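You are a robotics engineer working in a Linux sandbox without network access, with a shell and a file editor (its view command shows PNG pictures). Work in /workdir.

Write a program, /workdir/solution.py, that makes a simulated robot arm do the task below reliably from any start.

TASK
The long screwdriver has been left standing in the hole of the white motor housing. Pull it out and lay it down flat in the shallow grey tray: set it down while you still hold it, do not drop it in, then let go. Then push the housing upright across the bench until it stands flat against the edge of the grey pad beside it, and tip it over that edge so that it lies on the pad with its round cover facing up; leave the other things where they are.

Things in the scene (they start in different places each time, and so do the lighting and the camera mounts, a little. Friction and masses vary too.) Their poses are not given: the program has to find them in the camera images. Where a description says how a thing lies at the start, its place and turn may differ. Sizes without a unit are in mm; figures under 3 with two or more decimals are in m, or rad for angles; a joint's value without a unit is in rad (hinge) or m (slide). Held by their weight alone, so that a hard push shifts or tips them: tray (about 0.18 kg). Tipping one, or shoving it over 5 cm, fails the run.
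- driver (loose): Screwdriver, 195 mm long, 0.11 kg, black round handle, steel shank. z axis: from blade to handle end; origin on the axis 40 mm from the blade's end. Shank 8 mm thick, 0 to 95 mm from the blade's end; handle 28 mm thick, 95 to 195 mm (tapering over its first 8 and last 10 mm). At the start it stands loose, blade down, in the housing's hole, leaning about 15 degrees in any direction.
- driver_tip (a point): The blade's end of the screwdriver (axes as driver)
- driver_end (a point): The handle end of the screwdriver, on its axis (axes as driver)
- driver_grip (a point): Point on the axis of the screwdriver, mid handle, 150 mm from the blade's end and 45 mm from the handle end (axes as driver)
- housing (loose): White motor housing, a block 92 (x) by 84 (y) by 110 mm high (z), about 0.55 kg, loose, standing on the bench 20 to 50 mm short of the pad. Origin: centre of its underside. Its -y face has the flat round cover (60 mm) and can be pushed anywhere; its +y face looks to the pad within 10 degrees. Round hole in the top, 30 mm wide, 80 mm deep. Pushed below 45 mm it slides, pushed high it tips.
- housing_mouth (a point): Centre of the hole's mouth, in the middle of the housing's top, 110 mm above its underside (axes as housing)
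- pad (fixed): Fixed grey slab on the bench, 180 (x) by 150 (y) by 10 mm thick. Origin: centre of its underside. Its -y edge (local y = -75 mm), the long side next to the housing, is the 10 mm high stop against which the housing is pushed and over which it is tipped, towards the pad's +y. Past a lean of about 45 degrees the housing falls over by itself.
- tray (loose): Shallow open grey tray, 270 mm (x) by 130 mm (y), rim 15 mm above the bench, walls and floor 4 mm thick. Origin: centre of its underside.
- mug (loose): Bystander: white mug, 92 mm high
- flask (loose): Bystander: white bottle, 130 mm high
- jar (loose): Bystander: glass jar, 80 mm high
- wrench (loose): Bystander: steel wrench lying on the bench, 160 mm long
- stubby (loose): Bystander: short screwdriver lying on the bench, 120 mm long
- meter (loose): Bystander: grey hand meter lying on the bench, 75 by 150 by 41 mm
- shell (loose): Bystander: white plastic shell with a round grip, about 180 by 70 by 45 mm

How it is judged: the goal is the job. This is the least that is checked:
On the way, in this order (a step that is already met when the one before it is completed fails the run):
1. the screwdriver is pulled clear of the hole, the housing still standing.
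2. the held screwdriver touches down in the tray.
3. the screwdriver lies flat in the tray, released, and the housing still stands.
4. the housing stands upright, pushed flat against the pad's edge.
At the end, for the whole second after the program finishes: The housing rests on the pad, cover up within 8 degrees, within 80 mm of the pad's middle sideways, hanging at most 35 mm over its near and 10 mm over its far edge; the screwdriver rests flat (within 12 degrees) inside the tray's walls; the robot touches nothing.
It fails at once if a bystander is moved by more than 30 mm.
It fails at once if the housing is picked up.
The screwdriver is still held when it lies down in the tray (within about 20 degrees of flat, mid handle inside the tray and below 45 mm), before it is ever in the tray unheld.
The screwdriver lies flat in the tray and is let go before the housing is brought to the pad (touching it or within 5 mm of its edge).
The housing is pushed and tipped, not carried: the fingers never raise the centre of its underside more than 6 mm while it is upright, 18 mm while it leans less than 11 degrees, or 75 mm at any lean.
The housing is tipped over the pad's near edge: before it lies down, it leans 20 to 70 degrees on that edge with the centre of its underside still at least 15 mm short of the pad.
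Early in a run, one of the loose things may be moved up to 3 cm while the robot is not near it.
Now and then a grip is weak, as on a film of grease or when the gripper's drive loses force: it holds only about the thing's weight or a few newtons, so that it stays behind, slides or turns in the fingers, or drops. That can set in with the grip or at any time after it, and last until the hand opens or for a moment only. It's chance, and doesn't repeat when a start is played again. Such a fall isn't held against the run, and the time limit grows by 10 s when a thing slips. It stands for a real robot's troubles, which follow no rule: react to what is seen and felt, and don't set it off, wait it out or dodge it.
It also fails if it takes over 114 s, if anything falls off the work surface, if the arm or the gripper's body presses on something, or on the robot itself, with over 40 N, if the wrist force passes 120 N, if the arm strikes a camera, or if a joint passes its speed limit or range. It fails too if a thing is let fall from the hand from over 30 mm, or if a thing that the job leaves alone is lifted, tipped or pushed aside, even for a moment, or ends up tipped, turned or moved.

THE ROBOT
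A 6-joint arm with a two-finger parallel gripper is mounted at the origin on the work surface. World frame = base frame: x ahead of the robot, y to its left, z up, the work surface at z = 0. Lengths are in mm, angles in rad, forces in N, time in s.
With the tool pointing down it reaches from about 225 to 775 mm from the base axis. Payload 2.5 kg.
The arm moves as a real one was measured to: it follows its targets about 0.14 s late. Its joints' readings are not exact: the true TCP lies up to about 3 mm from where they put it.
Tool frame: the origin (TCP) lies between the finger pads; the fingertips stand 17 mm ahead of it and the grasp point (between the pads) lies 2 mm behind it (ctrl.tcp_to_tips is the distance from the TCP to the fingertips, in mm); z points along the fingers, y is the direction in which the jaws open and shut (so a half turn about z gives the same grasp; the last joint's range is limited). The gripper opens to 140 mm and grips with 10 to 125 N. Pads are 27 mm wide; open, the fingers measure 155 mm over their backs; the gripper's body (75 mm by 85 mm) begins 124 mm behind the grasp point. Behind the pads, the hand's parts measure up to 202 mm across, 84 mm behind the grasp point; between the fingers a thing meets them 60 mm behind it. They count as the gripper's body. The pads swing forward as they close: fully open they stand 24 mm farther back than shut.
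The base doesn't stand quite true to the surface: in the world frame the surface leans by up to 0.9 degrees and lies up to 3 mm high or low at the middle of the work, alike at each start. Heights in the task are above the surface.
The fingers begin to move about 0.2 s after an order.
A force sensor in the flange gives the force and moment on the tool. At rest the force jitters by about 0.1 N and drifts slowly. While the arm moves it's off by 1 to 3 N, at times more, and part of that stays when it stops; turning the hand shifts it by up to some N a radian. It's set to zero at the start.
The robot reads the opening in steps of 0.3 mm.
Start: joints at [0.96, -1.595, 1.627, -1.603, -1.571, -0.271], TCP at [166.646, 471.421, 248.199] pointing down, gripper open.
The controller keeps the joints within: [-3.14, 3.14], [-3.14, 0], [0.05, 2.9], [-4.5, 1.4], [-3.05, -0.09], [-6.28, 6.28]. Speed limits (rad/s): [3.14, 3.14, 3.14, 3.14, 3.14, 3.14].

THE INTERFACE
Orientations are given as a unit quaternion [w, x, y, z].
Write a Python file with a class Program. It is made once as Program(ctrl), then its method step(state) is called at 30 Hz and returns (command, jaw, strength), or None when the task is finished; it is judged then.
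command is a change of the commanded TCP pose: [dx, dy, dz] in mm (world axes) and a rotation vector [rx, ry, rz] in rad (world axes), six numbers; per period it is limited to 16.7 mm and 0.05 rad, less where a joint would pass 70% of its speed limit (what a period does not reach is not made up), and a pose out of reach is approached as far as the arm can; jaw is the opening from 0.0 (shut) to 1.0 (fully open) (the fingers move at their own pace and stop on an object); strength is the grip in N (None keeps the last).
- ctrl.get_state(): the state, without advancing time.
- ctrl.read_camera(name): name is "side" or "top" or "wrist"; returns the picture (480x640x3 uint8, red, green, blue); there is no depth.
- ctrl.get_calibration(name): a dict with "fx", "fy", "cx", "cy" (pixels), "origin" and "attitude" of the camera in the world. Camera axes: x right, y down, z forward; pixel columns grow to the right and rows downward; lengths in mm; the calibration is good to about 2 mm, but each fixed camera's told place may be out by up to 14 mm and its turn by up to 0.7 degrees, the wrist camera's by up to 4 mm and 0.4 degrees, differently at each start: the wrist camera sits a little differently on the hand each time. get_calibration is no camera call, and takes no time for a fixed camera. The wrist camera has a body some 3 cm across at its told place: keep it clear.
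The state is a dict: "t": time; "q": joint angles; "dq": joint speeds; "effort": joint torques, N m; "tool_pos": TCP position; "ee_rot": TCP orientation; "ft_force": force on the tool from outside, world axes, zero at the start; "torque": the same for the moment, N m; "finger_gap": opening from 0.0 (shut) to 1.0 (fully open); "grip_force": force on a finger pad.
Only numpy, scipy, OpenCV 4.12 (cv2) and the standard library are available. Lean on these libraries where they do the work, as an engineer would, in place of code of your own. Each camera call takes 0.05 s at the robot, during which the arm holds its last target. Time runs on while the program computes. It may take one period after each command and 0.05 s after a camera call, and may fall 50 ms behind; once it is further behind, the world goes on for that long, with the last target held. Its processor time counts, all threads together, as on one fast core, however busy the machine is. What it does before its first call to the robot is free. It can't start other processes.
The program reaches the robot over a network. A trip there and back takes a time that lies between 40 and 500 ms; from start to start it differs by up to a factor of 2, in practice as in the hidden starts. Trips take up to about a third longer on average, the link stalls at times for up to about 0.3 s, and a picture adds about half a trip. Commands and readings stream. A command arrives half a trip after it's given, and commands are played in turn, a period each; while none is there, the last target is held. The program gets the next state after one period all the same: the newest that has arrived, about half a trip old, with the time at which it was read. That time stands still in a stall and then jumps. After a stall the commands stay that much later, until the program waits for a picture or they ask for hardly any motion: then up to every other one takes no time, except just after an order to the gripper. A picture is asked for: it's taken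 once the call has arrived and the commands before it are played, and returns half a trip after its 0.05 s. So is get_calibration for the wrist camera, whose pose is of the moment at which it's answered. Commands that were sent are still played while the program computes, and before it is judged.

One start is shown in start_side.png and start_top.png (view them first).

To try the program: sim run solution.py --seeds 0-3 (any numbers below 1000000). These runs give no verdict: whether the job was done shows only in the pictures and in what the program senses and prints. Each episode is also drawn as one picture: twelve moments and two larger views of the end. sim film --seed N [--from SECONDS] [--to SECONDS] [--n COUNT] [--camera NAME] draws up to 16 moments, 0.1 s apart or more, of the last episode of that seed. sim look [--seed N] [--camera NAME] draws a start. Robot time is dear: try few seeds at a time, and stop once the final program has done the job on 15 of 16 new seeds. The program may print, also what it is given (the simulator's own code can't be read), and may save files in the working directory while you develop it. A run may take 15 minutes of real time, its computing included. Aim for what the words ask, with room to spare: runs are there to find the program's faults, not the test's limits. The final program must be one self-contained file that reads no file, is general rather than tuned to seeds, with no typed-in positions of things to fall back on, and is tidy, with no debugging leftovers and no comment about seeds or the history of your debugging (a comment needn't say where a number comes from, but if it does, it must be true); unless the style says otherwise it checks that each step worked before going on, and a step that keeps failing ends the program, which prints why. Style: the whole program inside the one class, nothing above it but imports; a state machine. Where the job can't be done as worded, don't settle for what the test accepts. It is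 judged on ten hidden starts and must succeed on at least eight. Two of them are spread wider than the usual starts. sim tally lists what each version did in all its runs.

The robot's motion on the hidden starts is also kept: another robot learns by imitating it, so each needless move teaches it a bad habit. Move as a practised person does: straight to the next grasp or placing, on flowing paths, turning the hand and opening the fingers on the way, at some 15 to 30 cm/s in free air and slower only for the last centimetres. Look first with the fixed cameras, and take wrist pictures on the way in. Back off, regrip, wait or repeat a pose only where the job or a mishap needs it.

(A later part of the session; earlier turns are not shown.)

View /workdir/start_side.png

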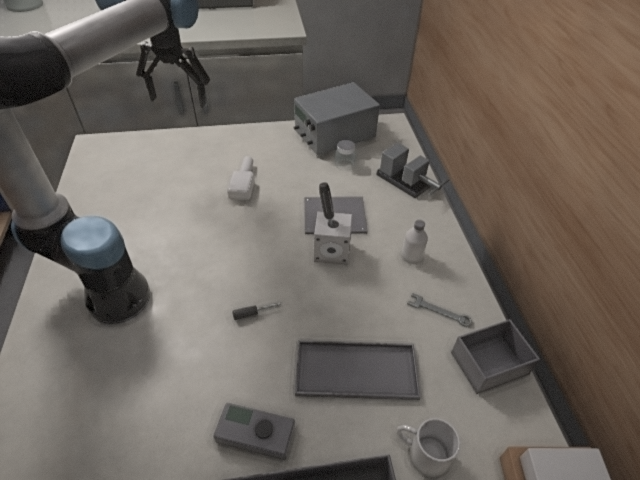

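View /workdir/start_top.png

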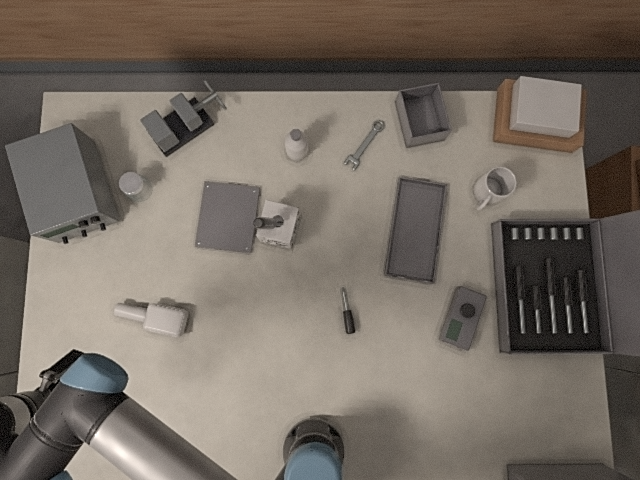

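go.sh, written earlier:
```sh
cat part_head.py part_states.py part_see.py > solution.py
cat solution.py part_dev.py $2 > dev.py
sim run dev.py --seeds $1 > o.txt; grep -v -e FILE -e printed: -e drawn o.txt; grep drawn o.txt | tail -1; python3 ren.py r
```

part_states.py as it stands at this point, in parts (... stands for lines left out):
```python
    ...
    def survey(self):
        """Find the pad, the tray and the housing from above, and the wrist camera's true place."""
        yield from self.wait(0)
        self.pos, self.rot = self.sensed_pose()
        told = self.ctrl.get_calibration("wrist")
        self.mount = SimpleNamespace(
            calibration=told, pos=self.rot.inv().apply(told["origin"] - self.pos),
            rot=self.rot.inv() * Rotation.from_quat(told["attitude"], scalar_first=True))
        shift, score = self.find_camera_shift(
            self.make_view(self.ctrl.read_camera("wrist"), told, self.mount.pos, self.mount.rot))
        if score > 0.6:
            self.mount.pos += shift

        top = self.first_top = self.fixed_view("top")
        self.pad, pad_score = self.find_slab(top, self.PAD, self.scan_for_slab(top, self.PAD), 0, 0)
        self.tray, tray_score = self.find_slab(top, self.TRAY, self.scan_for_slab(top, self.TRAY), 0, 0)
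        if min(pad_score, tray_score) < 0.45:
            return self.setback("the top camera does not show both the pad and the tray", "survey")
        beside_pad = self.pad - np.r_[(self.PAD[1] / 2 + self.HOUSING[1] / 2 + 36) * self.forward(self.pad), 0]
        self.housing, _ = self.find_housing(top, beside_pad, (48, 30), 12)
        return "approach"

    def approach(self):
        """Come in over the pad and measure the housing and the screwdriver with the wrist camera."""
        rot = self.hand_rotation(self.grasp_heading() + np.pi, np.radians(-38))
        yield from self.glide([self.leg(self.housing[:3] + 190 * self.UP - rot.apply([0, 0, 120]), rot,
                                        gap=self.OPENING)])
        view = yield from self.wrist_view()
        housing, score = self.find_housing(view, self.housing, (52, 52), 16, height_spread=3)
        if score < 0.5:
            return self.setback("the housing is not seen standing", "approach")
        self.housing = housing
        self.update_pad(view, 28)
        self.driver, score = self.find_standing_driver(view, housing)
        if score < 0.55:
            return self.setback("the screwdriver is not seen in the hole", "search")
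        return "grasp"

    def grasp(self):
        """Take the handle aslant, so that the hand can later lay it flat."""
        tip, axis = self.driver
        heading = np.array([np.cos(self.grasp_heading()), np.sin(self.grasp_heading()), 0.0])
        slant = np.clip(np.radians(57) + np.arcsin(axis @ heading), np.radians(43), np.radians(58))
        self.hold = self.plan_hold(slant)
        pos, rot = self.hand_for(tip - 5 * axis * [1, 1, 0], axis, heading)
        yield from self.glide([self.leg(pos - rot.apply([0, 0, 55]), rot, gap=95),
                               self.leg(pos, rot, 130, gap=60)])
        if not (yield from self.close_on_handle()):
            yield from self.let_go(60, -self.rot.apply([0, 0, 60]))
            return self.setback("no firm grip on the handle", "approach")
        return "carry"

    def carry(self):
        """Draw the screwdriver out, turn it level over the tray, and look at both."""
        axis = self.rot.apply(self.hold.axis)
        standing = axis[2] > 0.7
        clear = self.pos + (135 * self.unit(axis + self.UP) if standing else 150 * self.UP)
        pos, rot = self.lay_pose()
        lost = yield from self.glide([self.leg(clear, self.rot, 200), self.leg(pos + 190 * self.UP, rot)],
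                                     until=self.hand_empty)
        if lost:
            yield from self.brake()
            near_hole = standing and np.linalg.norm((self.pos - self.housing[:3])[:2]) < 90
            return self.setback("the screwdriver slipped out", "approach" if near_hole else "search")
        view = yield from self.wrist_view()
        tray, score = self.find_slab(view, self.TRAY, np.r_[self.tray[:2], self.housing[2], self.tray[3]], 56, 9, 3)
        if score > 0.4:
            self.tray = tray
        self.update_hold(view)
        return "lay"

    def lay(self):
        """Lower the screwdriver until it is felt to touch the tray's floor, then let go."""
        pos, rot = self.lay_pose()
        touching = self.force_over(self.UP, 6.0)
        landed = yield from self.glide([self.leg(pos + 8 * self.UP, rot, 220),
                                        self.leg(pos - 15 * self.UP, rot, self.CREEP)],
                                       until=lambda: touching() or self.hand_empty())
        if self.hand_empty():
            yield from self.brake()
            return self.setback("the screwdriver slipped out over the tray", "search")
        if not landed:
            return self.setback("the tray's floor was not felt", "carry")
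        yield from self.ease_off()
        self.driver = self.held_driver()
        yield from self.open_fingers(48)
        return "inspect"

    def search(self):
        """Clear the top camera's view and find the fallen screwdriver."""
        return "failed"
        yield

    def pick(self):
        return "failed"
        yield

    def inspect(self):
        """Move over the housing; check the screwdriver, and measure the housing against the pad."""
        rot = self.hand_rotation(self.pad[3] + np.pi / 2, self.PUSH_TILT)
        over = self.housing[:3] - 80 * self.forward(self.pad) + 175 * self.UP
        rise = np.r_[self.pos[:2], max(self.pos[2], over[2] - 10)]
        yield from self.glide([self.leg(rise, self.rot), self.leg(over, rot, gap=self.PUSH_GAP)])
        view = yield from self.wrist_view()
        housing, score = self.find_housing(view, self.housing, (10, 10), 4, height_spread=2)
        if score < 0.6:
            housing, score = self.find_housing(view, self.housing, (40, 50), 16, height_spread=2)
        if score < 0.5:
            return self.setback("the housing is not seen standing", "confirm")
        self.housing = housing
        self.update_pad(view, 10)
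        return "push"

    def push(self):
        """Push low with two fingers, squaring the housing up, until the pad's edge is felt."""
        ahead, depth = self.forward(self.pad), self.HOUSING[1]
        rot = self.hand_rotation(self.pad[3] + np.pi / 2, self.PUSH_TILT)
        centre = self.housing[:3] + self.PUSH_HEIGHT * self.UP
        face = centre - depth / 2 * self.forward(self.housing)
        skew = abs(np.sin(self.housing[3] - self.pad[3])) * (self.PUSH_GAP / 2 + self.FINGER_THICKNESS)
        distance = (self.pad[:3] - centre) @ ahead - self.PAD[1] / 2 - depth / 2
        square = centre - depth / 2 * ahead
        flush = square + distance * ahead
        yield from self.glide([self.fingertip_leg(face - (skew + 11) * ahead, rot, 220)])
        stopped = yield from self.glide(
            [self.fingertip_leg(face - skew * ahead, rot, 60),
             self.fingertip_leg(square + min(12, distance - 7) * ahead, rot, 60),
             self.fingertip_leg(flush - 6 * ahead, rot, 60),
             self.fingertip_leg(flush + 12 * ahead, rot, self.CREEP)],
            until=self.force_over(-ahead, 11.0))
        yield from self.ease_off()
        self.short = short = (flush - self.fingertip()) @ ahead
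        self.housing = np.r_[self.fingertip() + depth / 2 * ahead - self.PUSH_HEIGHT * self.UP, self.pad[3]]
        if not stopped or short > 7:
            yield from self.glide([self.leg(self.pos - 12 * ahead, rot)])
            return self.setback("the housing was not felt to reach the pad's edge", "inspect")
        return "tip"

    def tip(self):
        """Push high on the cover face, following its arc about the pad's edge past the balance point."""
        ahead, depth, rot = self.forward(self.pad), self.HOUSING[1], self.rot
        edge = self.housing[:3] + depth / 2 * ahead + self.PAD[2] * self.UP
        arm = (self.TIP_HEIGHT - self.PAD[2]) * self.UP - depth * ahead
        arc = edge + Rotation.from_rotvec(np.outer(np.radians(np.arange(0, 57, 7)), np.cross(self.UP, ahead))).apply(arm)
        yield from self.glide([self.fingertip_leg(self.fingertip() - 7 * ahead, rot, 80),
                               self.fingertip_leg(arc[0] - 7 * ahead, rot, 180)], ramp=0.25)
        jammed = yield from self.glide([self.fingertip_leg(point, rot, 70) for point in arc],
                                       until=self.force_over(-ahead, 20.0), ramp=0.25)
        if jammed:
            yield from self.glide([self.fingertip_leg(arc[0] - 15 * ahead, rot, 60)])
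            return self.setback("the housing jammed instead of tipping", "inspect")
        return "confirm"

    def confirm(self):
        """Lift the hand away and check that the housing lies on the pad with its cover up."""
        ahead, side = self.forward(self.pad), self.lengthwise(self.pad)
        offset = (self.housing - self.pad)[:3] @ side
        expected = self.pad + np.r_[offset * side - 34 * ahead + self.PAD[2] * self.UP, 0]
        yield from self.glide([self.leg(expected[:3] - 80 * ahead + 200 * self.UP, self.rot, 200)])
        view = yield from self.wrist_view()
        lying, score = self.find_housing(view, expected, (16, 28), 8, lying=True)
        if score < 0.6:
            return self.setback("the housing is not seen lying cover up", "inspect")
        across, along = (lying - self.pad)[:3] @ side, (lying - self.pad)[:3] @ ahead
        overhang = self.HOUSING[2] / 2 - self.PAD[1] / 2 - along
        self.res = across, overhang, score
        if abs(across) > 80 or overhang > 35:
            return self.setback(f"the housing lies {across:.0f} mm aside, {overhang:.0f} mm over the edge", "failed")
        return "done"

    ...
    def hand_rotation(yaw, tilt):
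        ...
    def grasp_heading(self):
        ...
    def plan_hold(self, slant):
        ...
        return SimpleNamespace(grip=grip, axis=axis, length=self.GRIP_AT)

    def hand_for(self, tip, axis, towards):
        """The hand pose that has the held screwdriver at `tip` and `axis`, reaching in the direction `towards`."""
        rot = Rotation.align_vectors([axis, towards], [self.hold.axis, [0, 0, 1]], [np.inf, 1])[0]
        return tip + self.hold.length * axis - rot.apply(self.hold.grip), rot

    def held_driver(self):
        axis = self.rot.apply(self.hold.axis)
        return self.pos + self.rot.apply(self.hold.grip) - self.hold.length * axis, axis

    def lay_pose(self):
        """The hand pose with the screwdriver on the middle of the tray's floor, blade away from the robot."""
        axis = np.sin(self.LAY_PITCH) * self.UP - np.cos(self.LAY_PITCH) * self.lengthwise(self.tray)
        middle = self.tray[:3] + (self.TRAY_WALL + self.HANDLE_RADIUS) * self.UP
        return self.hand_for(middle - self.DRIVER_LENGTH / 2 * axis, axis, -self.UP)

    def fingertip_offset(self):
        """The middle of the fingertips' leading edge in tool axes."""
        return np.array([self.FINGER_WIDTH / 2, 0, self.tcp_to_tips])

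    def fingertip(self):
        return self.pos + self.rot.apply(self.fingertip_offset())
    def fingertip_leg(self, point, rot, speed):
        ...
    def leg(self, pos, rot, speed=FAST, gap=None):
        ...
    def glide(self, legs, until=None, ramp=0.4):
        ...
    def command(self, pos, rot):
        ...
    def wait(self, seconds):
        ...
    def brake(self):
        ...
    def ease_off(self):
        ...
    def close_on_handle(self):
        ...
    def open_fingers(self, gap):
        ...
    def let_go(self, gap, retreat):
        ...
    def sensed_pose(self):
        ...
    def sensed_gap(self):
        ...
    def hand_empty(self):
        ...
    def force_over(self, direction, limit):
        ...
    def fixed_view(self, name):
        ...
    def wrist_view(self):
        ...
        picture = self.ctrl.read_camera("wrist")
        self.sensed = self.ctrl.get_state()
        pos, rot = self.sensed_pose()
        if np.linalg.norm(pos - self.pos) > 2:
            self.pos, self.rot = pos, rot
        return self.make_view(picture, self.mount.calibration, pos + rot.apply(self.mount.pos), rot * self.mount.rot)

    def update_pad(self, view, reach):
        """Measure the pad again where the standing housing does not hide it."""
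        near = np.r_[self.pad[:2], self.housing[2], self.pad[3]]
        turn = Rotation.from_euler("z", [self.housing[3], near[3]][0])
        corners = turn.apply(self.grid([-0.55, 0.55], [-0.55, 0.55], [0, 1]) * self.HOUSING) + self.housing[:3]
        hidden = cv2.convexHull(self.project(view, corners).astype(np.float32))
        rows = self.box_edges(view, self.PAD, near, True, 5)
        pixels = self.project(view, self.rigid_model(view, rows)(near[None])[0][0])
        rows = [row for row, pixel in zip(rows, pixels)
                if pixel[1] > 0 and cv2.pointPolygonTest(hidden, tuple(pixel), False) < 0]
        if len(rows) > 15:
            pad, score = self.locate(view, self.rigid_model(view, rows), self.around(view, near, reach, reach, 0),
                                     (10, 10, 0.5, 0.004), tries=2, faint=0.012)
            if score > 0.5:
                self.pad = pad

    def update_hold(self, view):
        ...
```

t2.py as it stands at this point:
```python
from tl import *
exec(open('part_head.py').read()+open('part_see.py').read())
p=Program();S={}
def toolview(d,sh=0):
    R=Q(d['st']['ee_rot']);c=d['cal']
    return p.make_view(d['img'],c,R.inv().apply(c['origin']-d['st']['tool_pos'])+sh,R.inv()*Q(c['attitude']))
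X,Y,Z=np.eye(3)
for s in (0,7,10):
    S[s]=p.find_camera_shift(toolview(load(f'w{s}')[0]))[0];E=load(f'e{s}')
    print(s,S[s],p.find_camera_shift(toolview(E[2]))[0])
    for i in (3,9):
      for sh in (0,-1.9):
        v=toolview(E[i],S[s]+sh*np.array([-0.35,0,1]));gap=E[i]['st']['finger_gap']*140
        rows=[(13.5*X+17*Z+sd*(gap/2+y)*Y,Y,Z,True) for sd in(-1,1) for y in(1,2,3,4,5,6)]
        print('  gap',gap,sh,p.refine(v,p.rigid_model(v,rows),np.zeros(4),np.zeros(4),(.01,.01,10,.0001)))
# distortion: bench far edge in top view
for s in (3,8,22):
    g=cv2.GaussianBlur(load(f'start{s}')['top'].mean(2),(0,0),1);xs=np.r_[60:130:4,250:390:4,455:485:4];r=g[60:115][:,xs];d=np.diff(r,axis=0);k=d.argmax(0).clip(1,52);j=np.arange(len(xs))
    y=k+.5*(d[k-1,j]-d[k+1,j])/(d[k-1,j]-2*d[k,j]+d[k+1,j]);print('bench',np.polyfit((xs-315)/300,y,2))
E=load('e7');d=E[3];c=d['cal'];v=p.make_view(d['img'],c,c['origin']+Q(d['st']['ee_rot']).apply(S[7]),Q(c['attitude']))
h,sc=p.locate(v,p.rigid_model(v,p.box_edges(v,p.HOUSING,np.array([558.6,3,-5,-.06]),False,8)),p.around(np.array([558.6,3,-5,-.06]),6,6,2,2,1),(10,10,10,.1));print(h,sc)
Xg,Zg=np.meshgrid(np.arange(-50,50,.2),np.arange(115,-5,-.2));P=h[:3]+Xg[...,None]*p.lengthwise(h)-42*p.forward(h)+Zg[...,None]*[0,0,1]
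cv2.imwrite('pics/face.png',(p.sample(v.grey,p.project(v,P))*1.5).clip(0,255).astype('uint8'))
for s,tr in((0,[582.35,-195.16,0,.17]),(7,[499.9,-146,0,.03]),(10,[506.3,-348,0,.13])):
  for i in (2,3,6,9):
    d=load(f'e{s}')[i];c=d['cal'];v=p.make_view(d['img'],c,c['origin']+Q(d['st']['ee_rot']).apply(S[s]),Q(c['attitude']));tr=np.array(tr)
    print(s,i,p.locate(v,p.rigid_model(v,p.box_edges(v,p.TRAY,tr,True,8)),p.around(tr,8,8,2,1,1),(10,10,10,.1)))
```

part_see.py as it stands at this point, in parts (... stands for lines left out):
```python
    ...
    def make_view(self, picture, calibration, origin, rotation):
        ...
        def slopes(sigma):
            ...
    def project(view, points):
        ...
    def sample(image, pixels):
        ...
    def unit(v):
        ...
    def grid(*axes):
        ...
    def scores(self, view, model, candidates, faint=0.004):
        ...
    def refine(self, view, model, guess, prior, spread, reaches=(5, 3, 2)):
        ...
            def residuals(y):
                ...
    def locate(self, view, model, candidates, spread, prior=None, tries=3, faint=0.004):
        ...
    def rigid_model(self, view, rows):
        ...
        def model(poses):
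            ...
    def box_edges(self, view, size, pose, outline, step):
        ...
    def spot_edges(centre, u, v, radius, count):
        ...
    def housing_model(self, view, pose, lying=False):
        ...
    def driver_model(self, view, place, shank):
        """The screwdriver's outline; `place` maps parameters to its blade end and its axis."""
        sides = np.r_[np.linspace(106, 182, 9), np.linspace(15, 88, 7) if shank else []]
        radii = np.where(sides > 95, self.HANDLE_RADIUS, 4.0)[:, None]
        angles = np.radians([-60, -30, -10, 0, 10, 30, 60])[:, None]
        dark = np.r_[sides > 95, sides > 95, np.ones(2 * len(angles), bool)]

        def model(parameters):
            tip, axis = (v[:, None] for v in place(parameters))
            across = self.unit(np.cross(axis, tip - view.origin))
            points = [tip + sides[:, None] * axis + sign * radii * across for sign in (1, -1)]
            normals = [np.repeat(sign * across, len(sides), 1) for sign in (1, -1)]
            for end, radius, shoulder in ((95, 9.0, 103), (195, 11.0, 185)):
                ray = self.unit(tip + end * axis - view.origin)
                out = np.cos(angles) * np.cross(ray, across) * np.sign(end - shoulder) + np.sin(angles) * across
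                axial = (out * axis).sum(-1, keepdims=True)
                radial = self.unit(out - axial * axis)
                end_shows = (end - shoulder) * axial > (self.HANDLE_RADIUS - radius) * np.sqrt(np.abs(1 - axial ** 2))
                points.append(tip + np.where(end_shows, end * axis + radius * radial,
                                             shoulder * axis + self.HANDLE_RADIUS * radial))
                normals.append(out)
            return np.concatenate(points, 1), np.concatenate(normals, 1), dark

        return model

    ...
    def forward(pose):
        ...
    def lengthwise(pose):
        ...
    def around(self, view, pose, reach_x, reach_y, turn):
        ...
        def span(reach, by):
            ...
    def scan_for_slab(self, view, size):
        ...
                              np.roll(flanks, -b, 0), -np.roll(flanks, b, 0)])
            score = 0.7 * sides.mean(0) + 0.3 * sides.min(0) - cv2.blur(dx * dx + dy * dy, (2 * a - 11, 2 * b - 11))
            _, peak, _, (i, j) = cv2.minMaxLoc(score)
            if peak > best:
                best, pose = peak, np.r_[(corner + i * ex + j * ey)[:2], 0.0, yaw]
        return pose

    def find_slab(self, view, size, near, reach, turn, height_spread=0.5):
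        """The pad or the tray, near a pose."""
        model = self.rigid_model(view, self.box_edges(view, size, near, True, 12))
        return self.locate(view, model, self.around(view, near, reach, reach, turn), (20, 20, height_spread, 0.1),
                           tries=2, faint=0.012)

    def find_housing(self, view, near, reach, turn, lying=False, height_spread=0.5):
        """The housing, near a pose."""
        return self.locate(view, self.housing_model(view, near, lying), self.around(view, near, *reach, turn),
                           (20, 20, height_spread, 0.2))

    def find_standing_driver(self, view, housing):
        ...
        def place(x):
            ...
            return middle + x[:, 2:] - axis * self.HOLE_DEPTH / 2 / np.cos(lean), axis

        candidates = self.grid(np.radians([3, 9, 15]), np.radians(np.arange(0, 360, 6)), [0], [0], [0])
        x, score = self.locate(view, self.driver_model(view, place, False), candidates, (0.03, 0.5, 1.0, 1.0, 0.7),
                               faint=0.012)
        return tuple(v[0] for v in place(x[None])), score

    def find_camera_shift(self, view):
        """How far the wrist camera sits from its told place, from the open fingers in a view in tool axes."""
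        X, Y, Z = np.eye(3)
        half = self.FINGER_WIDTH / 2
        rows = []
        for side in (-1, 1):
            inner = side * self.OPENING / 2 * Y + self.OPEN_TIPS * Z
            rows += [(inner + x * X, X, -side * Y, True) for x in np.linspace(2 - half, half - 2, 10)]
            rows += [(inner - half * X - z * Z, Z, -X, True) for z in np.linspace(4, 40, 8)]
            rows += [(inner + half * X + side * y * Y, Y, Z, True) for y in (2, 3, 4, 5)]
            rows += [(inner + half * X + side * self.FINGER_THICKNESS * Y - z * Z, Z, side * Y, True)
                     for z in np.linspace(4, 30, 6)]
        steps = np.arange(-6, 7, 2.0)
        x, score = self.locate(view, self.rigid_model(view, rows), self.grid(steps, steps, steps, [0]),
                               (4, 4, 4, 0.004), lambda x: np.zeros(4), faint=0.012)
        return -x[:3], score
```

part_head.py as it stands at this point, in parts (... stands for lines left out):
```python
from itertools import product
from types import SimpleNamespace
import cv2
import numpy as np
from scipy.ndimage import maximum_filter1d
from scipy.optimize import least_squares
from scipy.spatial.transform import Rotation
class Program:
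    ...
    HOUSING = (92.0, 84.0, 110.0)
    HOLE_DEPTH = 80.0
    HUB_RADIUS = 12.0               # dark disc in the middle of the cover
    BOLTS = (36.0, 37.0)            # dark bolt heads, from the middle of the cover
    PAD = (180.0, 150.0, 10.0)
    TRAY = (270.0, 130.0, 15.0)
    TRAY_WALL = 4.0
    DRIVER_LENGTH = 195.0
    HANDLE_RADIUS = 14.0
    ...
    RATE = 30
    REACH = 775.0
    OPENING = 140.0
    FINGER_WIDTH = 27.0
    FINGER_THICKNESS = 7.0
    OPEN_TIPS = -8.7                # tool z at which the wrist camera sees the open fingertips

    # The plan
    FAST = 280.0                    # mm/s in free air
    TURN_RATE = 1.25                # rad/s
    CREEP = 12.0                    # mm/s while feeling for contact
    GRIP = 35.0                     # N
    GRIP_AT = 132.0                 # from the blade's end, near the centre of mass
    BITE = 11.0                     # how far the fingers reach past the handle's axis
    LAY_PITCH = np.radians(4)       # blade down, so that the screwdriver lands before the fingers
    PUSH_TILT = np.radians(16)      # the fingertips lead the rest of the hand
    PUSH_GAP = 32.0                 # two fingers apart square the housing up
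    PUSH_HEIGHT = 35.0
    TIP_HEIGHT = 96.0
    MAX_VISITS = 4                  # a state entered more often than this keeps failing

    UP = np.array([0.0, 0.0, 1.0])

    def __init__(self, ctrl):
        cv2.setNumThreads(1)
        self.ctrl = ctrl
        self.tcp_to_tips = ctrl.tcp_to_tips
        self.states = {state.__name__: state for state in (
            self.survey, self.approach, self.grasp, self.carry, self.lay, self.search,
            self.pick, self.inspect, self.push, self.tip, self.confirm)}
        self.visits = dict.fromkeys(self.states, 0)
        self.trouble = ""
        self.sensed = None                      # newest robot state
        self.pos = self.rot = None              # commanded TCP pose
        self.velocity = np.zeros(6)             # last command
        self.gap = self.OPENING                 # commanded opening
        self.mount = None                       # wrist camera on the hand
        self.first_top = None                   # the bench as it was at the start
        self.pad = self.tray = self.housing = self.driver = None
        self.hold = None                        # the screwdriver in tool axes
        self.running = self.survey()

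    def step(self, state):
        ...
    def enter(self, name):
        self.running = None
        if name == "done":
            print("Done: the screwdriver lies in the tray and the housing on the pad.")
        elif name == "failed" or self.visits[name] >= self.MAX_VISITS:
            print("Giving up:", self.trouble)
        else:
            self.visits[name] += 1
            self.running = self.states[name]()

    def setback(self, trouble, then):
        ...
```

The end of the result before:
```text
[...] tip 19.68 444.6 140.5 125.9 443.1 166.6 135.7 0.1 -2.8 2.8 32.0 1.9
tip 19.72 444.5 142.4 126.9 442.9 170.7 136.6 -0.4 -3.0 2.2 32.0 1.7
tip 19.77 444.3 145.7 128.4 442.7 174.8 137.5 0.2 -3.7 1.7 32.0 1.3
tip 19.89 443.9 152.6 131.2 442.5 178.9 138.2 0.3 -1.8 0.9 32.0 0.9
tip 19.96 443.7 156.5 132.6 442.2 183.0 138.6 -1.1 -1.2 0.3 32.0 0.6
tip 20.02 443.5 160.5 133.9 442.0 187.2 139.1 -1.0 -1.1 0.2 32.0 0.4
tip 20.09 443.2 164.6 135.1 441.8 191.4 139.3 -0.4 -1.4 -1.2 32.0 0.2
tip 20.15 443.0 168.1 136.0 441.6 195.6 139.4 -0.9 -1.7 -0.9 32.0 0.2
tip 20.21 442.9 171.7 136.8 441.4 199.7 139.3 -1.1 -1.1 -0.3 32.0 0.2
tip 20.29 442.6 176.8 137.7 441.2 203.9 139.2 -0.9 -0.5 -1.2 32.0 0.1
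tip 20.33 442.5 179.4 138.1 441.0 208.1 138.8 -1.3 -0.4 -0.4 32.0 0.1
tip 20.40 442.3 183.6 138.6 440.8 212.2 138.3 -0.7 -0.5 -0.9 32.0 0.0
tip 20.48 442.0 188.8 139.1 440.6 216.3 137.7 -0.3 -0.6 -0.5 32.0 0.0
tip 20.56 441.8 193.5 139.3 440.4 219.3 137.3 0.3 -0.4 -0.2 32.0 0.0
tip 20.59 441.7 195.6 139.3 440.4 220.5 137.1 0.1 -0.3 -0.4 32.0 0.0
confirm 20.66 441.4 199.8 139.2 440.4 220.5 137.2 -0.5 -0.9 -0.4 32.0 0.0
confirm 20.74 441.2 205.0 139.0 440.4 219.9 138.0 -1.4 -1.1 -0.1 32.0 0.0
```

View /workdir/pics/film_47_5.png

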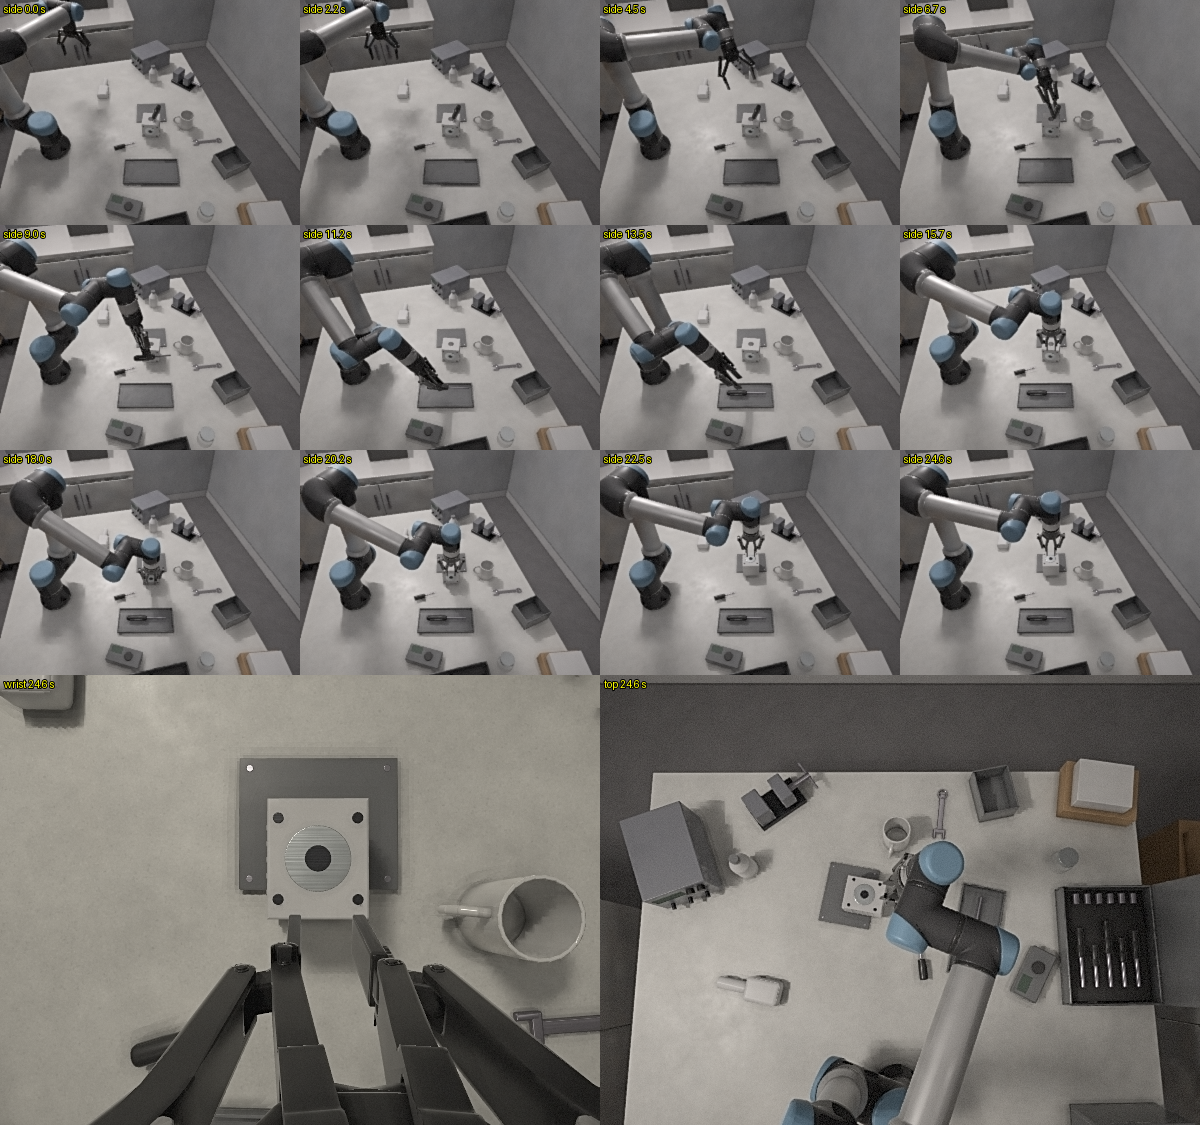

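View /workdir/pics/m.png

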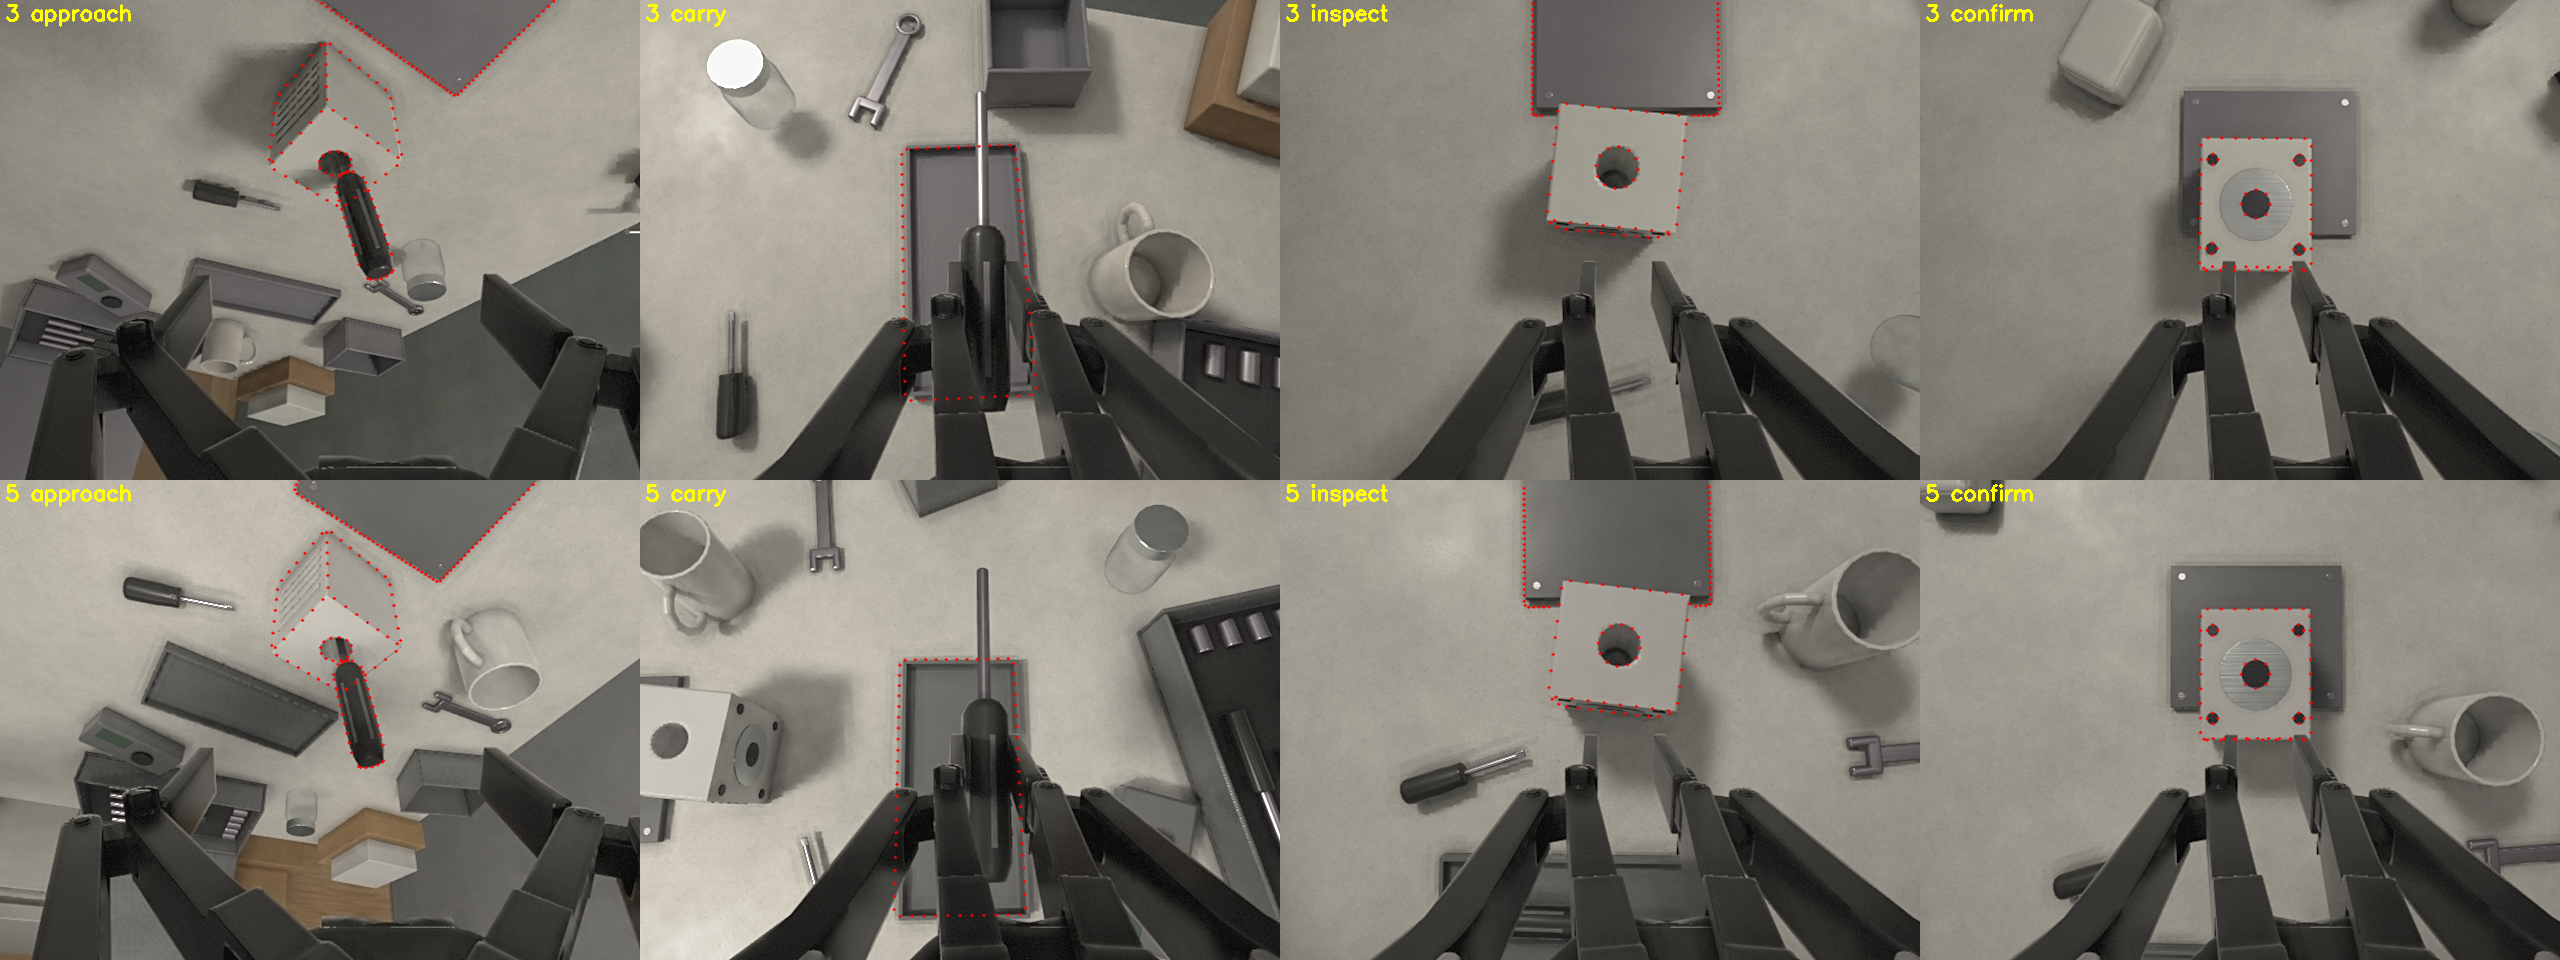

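```bash
cd /workdir; python3 - <<'E'
s=open('part_states.py').read()
def rep(a,b):
    global s
    assert s.count(a)==1,(s.count(a),a)
    s=s.replace(a,b)
def block(a,b,new):
    global s
    i=s.index(a);j=s.index(b,i) if b else len(s);s=s[:i]+new+s[j:]
rep("self.pos, self.rot = self.sensed_pose()\n        told","self.pos, self.rot = self.home = self.sensed_pose()\n        told")
rep('''        beside_pad =''','''        self.pad_from_top = self.pad
        beside_pad =''')
rep("np.radians(43), np.radians(58))","np.radians(47), np.radians(60))")
block("    def carry(self):","    def inspect(self):",'''    def carry(self):
        """Draw the screwdriver out, turn it level over the tray, and look at both."""
        axis = self.rot.apply(self.hold.axis)
        in_hole = axis[2] > 0.7 and self.over_housing()
        clear = self.pos + (135 * self.unit(axis + self.UP) if in_hole else 170 * self.UP)
        self.choose_blade_way()
        pos, rot = self.lay_pose()
        lost = yield from self.glide([self.leg(clear, self.rot, 200), self.leg(pos + 190 * self.UP, rot)],
                                     until=self.hand_empty)
        if not lost:
            view = yield from self.wrist_view()
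        if self.hand_empty():
            yield from self.brake()
            return self.setback("the screwdriver slipped out", "approach" if in_hole and self.over_housing() else "search")
        self.update_tray(view)
        self.update_hold(view)
        return "lay"

    def lay(self):
        """Lower the screwdriver until it is felt to touch the tray's floor, then let go."""
        pitch = np.arcsin(self.rot.apply(self.hold.axis)[2])
        legs = []
        if pitch > self.LAY_PITCH + np.radians(8):
            # It has swung blade down in the fingers: stand the blade in the tray and lower the handle about it.
            self.hold.axis = self.rot.inv().apply(self.laid_driver()[1])
            pos, rot = self.lay_pose()
            for angle in np.arange(pitch, np.radians(14), -np.radians(10)):
                swing = (1 - np.cos(angle)) * self.blade_way * self.lengthwise(self.tray) + np.sin(angle) * self.UP
                legs.append(self.leg(pos + self.hold.length * swing - 16 * self.UP, rot, 90))
        pos, rot = self.lay_pose()
        touching = self.force_over(self.UP, 25.0 if legs else 5.0)
        if legs:
            blocked = yield from self.glide(legs + [self.leg(pos + 9 * self.UP, rot, 60)],
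                                            until=lambda: touching() or self.hand_empty())
            touching = touching if blocked else self.force_over(self.UP, 5.0)
        landed = yield from self.glide([self.leg(pos + 7 * self.UP, rot, 230),
                                        self.leg(pos - 14 * self.UP, rot, self.CREEP)],
                                       until=lambda: touching() or self.hand_empty())
        if self.hand_empty():
            return self.setback("the screwdriver slipped out over the tray", "search")
        yield from self.ease_off()
        if not landed or self.pos[2] > pos[2] + 12:
            return self.setback("the tray's floor was not felt where it should be", "carry")
        yield from self.open_fingers(48)
        self.set_down = True
        return "inspect"

    def search(self):
        """Clear the top camera's view and find where the screwdriver has gone."""
        rise = np.r_[self.pos[:2], max(self.pos[2], 290)]
        yield from self.glide([self.leg(rise, self.rot), self.leg(*self.home, gap=self.OPENING)])
        yield from self.wait(0.2)
        top = self.fixed_view("top")
        top.origin += np.r_[(self.pad - self.pad_from_top)[:2], 0]
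        self.driver, score = self.scan_for_driver(top)
        if score < 0.5:
            return self.setback("the screwdriver is not seen lying anywhere", "approach")
        return "pick"

    def pick(self):
        """Take the fallen screwdriver from above."""
        self.hold = self.plan_hold(np.pi / 2)
        tip, axis = self.driver
        if axis[0] > 0:
            self.hold.axis = -self.hold.axis
        pos, rot = self.hand_for(tip, axis, -self.UP)
        if np.linalg.norm(pos[:2]) > self.REACH:
            return self.setback("the screwdriver lies out of reach", "failed")
        above = np.r_[pos[:2], max(pos[2] + 130, 175)]
        yield from self.glide([self.leg(above + 60 * self.UP, rot), self.leg(above, rot)])
        view = yield from self.wrist_view()
        self.driver, score = self.find_lying_driver(view, self.driver, (24, 24), 12)
        if score < 0.45:
            return self.setback("the screwdriver is not where the top camera saw it", "search")
        if self.set_down and self.in_tray(self.driver, self.tray):
            self.driver_checked = True
            return "inspect"
        self.set_down = False
        pos, rot = self.hand_for(*self.driver, -self.UP)
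        touched = yield from self.glide([self.leg(pos + 60 * self.UP, rot, gap=52), self.leg(pos + 20 * self.UP, rot, 120),
                                         self.leg(pos, rot, 25)], until=self.force_over(self.UP, 6.0))
        if touched:
            yield from self.glide([self.leg(self.sensed["tool_pos"] + 1.5 * self.UP, rot, 60)], ramp=0.1)
        if not (yield from self.close_on_handle()):
            yield from self.open_fingers(52)
            return self.setback("no firm grip on the fallen screwdriver", "pick")
        return "carry"

''')
rep('''        view = yield from self.wrist_view()
        housing, score = self.find_housing(view, self.housing, (10, 10), 4''','''        view = yield from self.wrist_view()
        if not self.driver_checked and not self.driver_seen_in_tray(self.fixed_view("side")):
            return self.setback("the screwdriver is not seen lying in the tray", "search")
        self.driver_checked = True
        housing, score = self.find_housing(view, self.housing, (10, 10), 4''')
block("        yield from self.glide([self.fingertip_leg(face - (skew + 11)","        yield from self.ease_off()\n        self.short",'''        stopped = yield from self.glide(
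            [self.fingertip_leg(face - (skew + 13) * ahead, rot, 230),
             self.fingertip_leg(face - skew * ahead, rot, 50),
             self.fingertip_leg(square + min(12, distance - 5) * ahead, rot, 60),
             self.fingertip_leg(flush - 4 * ahead, rot, 60),
             self.fingertip_leg(flush + 14 * ahead, rot, self.CREEP)],
            until=self.force_over(-ahead, 9.0))
''')
rep('''        yield from self.glide([self.fingertip_leg(self.fingertip() - 7 * ahead, rot, 80),
                               self.fingertip_leg(arc[0] - 7 * ahead, rot, 180)], ramp=0.25)
        jammed = yield from self.glide([self.fingertip_leg(point, rot, 70) for point in arc],
                                       until=self.force_over(-ahead, 20.0), ramp=0.25)
''','''        arc[:, 2] += 0.15 * (arc[:, 2] - arc[0, 2])     # a little steeper, so that friction lifts and does not bind
        yield from self.glide([self.fingertip_leg(self.fingertip() - 6 * ahead, rot, 80)], ramp=0.15)
        jammed = yield from self.glide([self.fingertip_leg(arc[0] - 7 * ahead - 6 * self.UP, rot, 200)]
                                       + [self.fingertip_leg(point, rot, self.TIP_SPEED) for point in arc],
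                                       until=lambda: self.sensed["tool_pos"][2] > arc[0, 2] and binding(), ramp=0.25)
''')
s=s.replace('''until=lambda: self.sensed["tool_pos"][2] > arc[0, 2] and binding()''','''until=lambda: self.sensed["tool_pos"][2] > arc[0, 2] and self.sensed["ft_force"] @ -ahead > 30''')
rep('''        across, along =''','''        self.update_pad(view, lying, (self.HOUSING[0], self.HOUSING[2], self.HOUSING[1]), 8)
        across, along =''')
rep("self.update_pad(view, 28)","self.update_pad(view, housing, self.HOUSING, 28)")
rep("self.update_pad(view, 10)","self.update_pad(view, housing, self.HOUSING, 10)")
rep("expected[:3] - 80 * ahead + 200","expected[:3] - 95 * ahead + 185")
block("    def held_driver(self):","    def fingertip_offset",'''    def laid_driver(self):
        """The screwdriver as it is to land on the middle of the tray's floor."""
        axis = np.sin(self.LAY_PITCH) * self.UP - np.cos(self.LAY_PITCH) * self.blade_way * self.lengthwise(self.tray)
        middle = self.tray[:3] + (self.TRAY_WALL + self.HANDLE_RADIUS) * self.UP
        return middle - self.DRIVER_LENGTH / 2 * axis, axis

    def lay_pose(self):
        return self.hand_for(*self.laid_driver(), -self.UP)

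    def choose_blade_way(self):
        """Blade away from the robot, unless that crowds the wrist against the base or needs a half turn."""
        self.blade_way = 1
        pos, rot = self.lay_pose()
        wrist = pos - rot.apply([0, 0, self.WRIST_TO_TCP])
        if np.linalg.norm(wrist[:2]) < 280 or self.hold.axis[0] > 0:
            self.blade_way = -1

    def over_housing(self):
        return np.linalg.norm((self.pos - self.housing[:3])[:2]) < 90

    def in_tray(self, driver, tray):
        tip, axis = driver
        ends = np.array([tip, tip + self.DRIVER_LENGTH * axis]) - tray[:3]
        return bool((np.abs(ends @ self.lengthwise(tray)) < self.TRAY[0] / 2).all()
                    and (np.abs(ends @ self.forward(tray)) < self.TRAY[1] / 2 - self.TRAY_WALL).all())

    def support_height(self, point):
        """The height of what lies under a point: housing, pad, tray or bench."""
        for pose, size, height in ((self.housing, self.HOUSING, self.HOUSING[2]), (self.pad, self.PAD, self.PAD[2]),
                                   (self.tray, self.TRAY, self.TRAY_WALL)):
            offset = point - pose[:3]
            if abs(offset @ self.lengthwise(pose)) < size[0] / 2 and abs(offset @ self.forward(pose)) < size[1] / 2:
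                return self.housing[2] + height
        return self.housing[2]

''')
block("    def update_pad(",None,'''    def update_pad(self, view, housing, size, reach):
        """Measure the pad again where the housing does not hide it."""
        near = np.r_[self.pad[:2], self.housing[2], self.pad[3]]
        corners = Rotation.from_euler("z", housing[3]).apply(self.grid([-0.55, 0.55], [-0.55, 0.55], [0, 1]) * size)
        hidden = cv2.convexHull(self.project(view, housing[:3] + corners).astype(np.float32))
        pad, score = self.find_slab(view, self.PAD, near, reach, 0,
                                    lambda pixel: pixel[1] > 0 and cv2.pointPolygonTest(hidden, tuple(pixel), False) < 0)
        if score > 0.5:
            self.pad = pad

    def update_tray(self, view):
        """Measure the tray again from the part that shows beyond the fingertips."""
        last_row = self.project(view, self.fingertip())[1]
        tray, score = self.find_slab(view, self.TRAY, np.r_[self.tray[:2], self.housing[2], self.tray[3]], 56, 8,
                                     lambda pixel: pixel[1] < last_row + 30)
        if score > 0.5:
            self.tray = tray

    def update_hold(self, view):
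        """See whether the screwdriver has turned or slid in the fingers."""
        hold = self.hold

        def in_hand(x):
            axis = Rotation.from_euler("y", x[:, :1]).apply(hold.axis)
            return hold.grip + x[:, 2:] * np.cross(axis, [0, 1, 0]) - (hold.length + x[:, 1:2]) * axis, axis

        def place(x):
            tip, axis = in_hand(x)
            return self.pos + self.rot.apply(tip), self.rot.apply(axis)

        model, spread = self.driver_model(view, place, True), (0.1, 5, 1.0)
        x, score = self.locate(view, model, self.grid(np.radians([-4, 0, 4]), [-4, 0, 4], [0]), spread, tries=1)
        candidates = self.grid(np.radians(np.arange(-100, 101, 3)), np.arange(100, 192, 3) - hold.length, [0])
        slipped, slipped_score = self.locate(view, model, candidates, spread, tries=2)
        if slipped_score > score + 0.05:
            x = slipped
        if abs(x[0]) > np.radians(3) or abs(x[1]) > 6:
            hold.axis, hold.length = in_hand(x[None])[1][0], hold.length + x[1]

    def driver_seen_in_tray(self, view):
        tray, _ = self.find_slab(view, self.TRAY, self.tray, 40, 0)
        view.origin += np.r_[(self.tray - tray)[:2], 0]
        driver, score = self.find_lying_driver(view, self.laid_driver(), (32, 48), 16)
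        return score > 0.45 and self.in_tray(driver, self.tray)

''')
open('part_states.py','w').write(s)

s=open('part_see.py').read()
block("    def find_slab(","    def find_housing(",'''    def find_slab(self, view, size, near, reach, turn, shows=lambda pixel: True):
        """The pad or the tray, near a pose, from the part of its outline that `shows`."""
        rows = self.box_edges(view, size, near, True, 8)
        pixels = self.project(view, self.rigid_model(view, rows)(near[None])[0][0])
        rows = [row for row, pixel in zip(rows, pixels) if shows(pixel)]
        if len(rows) < 10:
            return near, 0.0
        return self.locate(view, self.rigid_model(view, rows), self.around(view, near, reach, reach, turn),
                           (20, 20, 0.3, 0.1 if turn else 0.004), tries=2, faint=0.012)

''')
rep("    def find_camera_shift",'''    def find_lying_driver(self, view, near, reach, turn):
        """The screwdriver lying close to `near`: (blade end, axis) and the score."""
        grip = near[0] + self.GRIP_AT * near[1]
        pose = np.r_[grip[:2], self.support_height(grip) + self.HANDLE_RADIUS, np.arctan2(near[1][1], near[1][0])]

        def place(x):
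            axis = np.c_[np.cos(x[:, 3]), np.sin(x[:, 3]), np.zeros(len(x))]
            return x[:, :3] - self.GRIP_AT * axis, axis

        x, score = self.locate(view, self.driver_model(view, place, True), self.around(view, pose, *reach, turn),
                               (20, 20, 0.5, 0.2), tries=2, faint=0.012)
        return tuple(v[0] for v in place(x[None])), score

    def scan_for_driver(self, view):
        """Search the top picture for a handle that was not there at the start."""
        before, now = (np.log(cv2.GaussianBlur(v.grey, (0, 0), 1.5) + 10) for v in (self.first_top, view))
        darker = np.clip(before - now, 0, 0.6)
        darker = cv2.blur(darker, (9, 9)) - cv2.blur(darker, (31, 31))
        found = [(None, 0.0)]
        for _ in range(4):
            _, peak, _, pixel = cv2.minMaxLoc(darker)
            if peak < 0.08:
                break
            _, _, patch, _ = cv2.floodFill(darker.copy(), None, pixel, 0, peak / 2, peak, cv2.FLOODFILL_FIXED_RANGE)
            pixels = np.argwhere(patch[1:-1, 1:-1])[:, ::-1]
            darker[cv2.dilate(patch[1:-1, 1:-1], np.ones((9, 9))) > 0] = 0
            rays = np.c_[(pixels - view.c) / view.f, np.ones(len(pixels))] @ view.R.T
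            for level in (0, self.HOUSING[2]):
                points = view.origin + rays * ((level + self.HANDLE_RADIUS - view.origin[2]) / rays[:, 2:])
                middle = points.mean(0)
                if level and self.support_height(middle) < level / 2:
                    continue
                along = np.linalg.svd(points - middle, full_matrices=False)[2][0]
                found += [self.find_lying_driver(view, (middle - 145 * axis, axis), (20, 8), 12)
                          for axis in (along, -along)]
        return max(found, key=lambda item: item[1])

    def find_camera_shift''')
rep('''        dark = np.r_[sides > 95, sides > 95, np.ones(2 * len(angles), bool)]
''','''        dark = np.r_[sides > 95, sides > 95, np.ones(2 * len(angles)), np.zeros(3 * shank)] > 0
''')
rep('''            return np.concatenate(points, 1)''','''            if shank:
                points.append(tip + np.array([[-2], [0], [2]]) * across)
                normals.append(np.repeat(np.cross(across, self.unit(tip - view.origin)), 3, 1))
            return np.concatenate(points, 1)''')
open('part_see.py','w').write(s)

s=open('part_head.py').read()
rep("    OPENING =","    WRIST_TO_TCP = 327.0\n    OPENING =")
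rep("CREEP = 12.0 ","CREEP = 9.0  ")
rep("    MAX_VISITS","    TIP_SPEED = 130.0\n    MAX_VISITS")
rep("        self.running = self.survey()","""        self.home = self.pad_from_top = None
        self.blade_way = 1                      # along the tray's x axis, or against it
        self.set_down = self.driver_checked = False
        self.running = self.survey()""")
open('part_head.py','w').write(s)
E
sed -i 's/self.scan_for_slab(top, self.PAD), 0, 0)/self.scan_for_slab(top, self.PAD), 0, 2)/; s/self.scan_for_slab(top, self.TRAY), 0, 0)/self.scan_for_slab(top, self.TRAY), 0, 2)/' part_states.py
bash go.sh 0,3,7,10
```

```text
seed 0: ran (25.76 s, 0.54 s of it while the program computed)
  peaks (forces smoothed over 0.04 s; joint_speed as a share of its limit): {'wrist_N': 29.8, 'joint_speed': 0.5}
    0.0 survey>approach  camera_s[-1.82  1.09 -0.8  -0.  ]=0.95 slab[589.61 261.93   0.08   0.15]=0.94 slab[ 591.45 -180.63    0.04    0.18]=0.96 housing[612.11 120.21   0.13   0.04]=0.81
    4.3 approach>grasp  housing[600.78 118.07  -1.23   0.05]=0.76 slab[576.41 261.12  -1.2    0.15]=0.90 standing[ 0.28  3.09  0.98 -1.1   0.21]=0.72
    6.4 grasp>carry 
    10.1 carry>lay  slab[ 583.93 -194.6    -1.22    0.18]=0.93 hold[ 0.04  0.55 -1.75]=0.66 hold[ 0.04  0.57 -1.81]=0.66
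    13.7 lay>inspect  dz -3.4
    16.6 inspect>push  slab[ 578.93 -196.49   -1.38    0.19]=0.97 lying_dr[ 547.15 -204.95   16.74   -2.98]=0.79 housing[600.79 121.75  -1.67   0.04]=0.92 slab[578.52 258.77  -1.71   0.15]=0.55
    20.8 push>tip  short -7.9
    22.7 tip>confirm 
    24.1 confirm>done  housing[586.01 212.61   8.74   0.16]=0.98 slab[574.9  265.09  -1.3    0.15]=0.59 res [ 3.18 33.55  0.98]
    Done: the screwdriver lies in the tray and the housing on the pad.
seed 3: ran (22.84 s, 0.47 s of it while the program computed)
  peaks (forces smoothed over 0.04 s; joint_speed as a share of its limit): {'wrist_N': 31.59, 'joint_speed': 0.35}
    0.0 survey>approach  camera_s[ 0.41  0.04 -1.45 -0.  ]=0.98 slab[453.42 276.17   0.06   0.06]=0.83 slab[ 572.84 -284.18    0.03    0.23]=0.87 housing[449.53 124.36   0.06  -0.09]=0.76
    3.3 approach>grasp  housing[445.36 133.39  -0.48  -0.07]=0.77 slab[455.15 284.94  -0.48   0.05]=0.87 standing[ 0.25  0.15  0.62 -1.06 -0.51]=0.92
    5.2 grasp>carry 
    8.8 carry>lay  slab[ 588.22 -278.29   -0.37    0.23]=0.92 hold[ 0.04 -0.28  0.14]=0.65 hold[ 0.04 -0.22  0.06]=0.65
    11.9 lay>inspect  dz 0.3
    14.6 inspect>push  slab[ 594.28 -283.61   -0.38    0.23]=0.96 lying_dr[ 557.7  -297.24   17.55   -2.82]=0.78 housing[444.81 135.01  -2.71  -0.05]=0.88 slab[451.3  285.33  -2.75   0.05]=0.59
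    18.2 push>tip  short -4.1
    20.1 tip>confirm 
    21.4 confirm>done  housing[440.24 234.07   7.21   0.04]=0.99 slab[456.06 287.74  -2.63   0.05]=0.46 res [-13.61  30.65   0.99]
    Done: the screwdriver lies in the tray and the housing on the pad.
seed 7: ran (24.45 s, 0.47 s of it while the program computed)
  peaks (forces smoothed over 0.04 s; joint_speed as a share of its limit): {'wrist_N': 53.08, 'joint_speed': 0.37}
    0.0 survey>approach  camera_s[ 0.19 -0.75 -1.18  0.  ]=0.97 slab[584.96 143.27   0.07  -0.13]=0.87 slab[ 514.18 -141.95    0.02    0.03]=0.97 housing[557.65   5.54   0.06  -0.05]=0.77
    4.1 approach>grasp  housing[558.62   4.08  -3.21  -0.04]=0.85 slab[586.25 142.51  -3.21  -0.13]=0.87 standing[ 0.31  4.85  0.58 -0.93 -0.09]=0.88
    6.0 grasp>carry 
    9.3 carry>lay  slab[ 500.99 -145.54   -3.15    0.02]=0.90 hold[0.03 0.42 0.48]=0.73 hold[0.02 0.64 0.77]=0.75
    13.6 lay>inspect  dz -6.5
    16.4 inspect>push  slab[ 495.5  -141.49   -3.14    0.03]=0.97 lying_dr[ 465.99 -159.39   14.79   -3.13]=0.74 housing[555.79   8.91  -2.34  -0.03]=0.87 slab[578.72 145.88  -2.33  -0.13]=0.63
    19.7 push>tip  short -2.7
    21.6 tip>confirm 
    23.0 confirm>done  housing[568.11  94.32   8.06  -0.13]=0.99 slab[584.03 145.41  -2.18  -0.13]=0.68 res [-9.16 32.72  0.99]
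    Done: the screwdriver lies in the tray and the housing on the pad.
seed 10: ran (23.35 s, 0.42 s of it while the program computed)
  peaks (forces smoothed over 0.04 s; joint_speed as a share of its limit): {'wrist_N': 26.43, 'joint_speed': 0.36}
    0.0 survey>approach  camera_s[-1.79 -2.52  2.2  -0.  ]=0.98 slab[436.67 109.49   0.09  -0.05]=0.92 slab[ 502.53 -320.08    0.05    0.15]=0.96 housing[440.81 -51.23   0.08  -0.17]=0.71
    3.7 approach>grasp  housing[440.21 -53.42  -3.43  -0.18]=0.85 slab[436.34 106.15  -3.43  -0.05]=0.94 standing[ 0.31  4.61  0.5  -0.84 -0.56]=0.89
    5.8 grasp>carry 
    8.9 carry>lay  slab[ 508.52 -348.     -3.4     0.15]=0.93 hold[ 0.01 -0.86  0.13]=0.81 hold[ 0.01 -0.86  0.11]=0.81
    12.5 lay>inspect  dz -2.7
    15.1 inspect>push  slab[ 506.34 -328.96   -3.3     0.16]=0.95 lying_dr[ 469.9  -370.24   14.56   -2.98]=0.73 housing[439.27 -49.59  -4.38  -0.15]=0.91 slab[430.87 106.38  -4.32  -0.05]=0.45
    18.7 push>tip  short -3.6
    20.6 tip>confirm 
    21.9 confirm>done  housing[445.92  54.88   6.72  -0.05]=0.96 slab[433.92 109.42  -4.13  -0.05]=0.62 res [14.9  33.81  0.96]
    Done: the screwdriver lies in the tray and the housing on the pad.
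4 run
seed 10 drawn, picture: /workdir/pics/film_51_10.png
```

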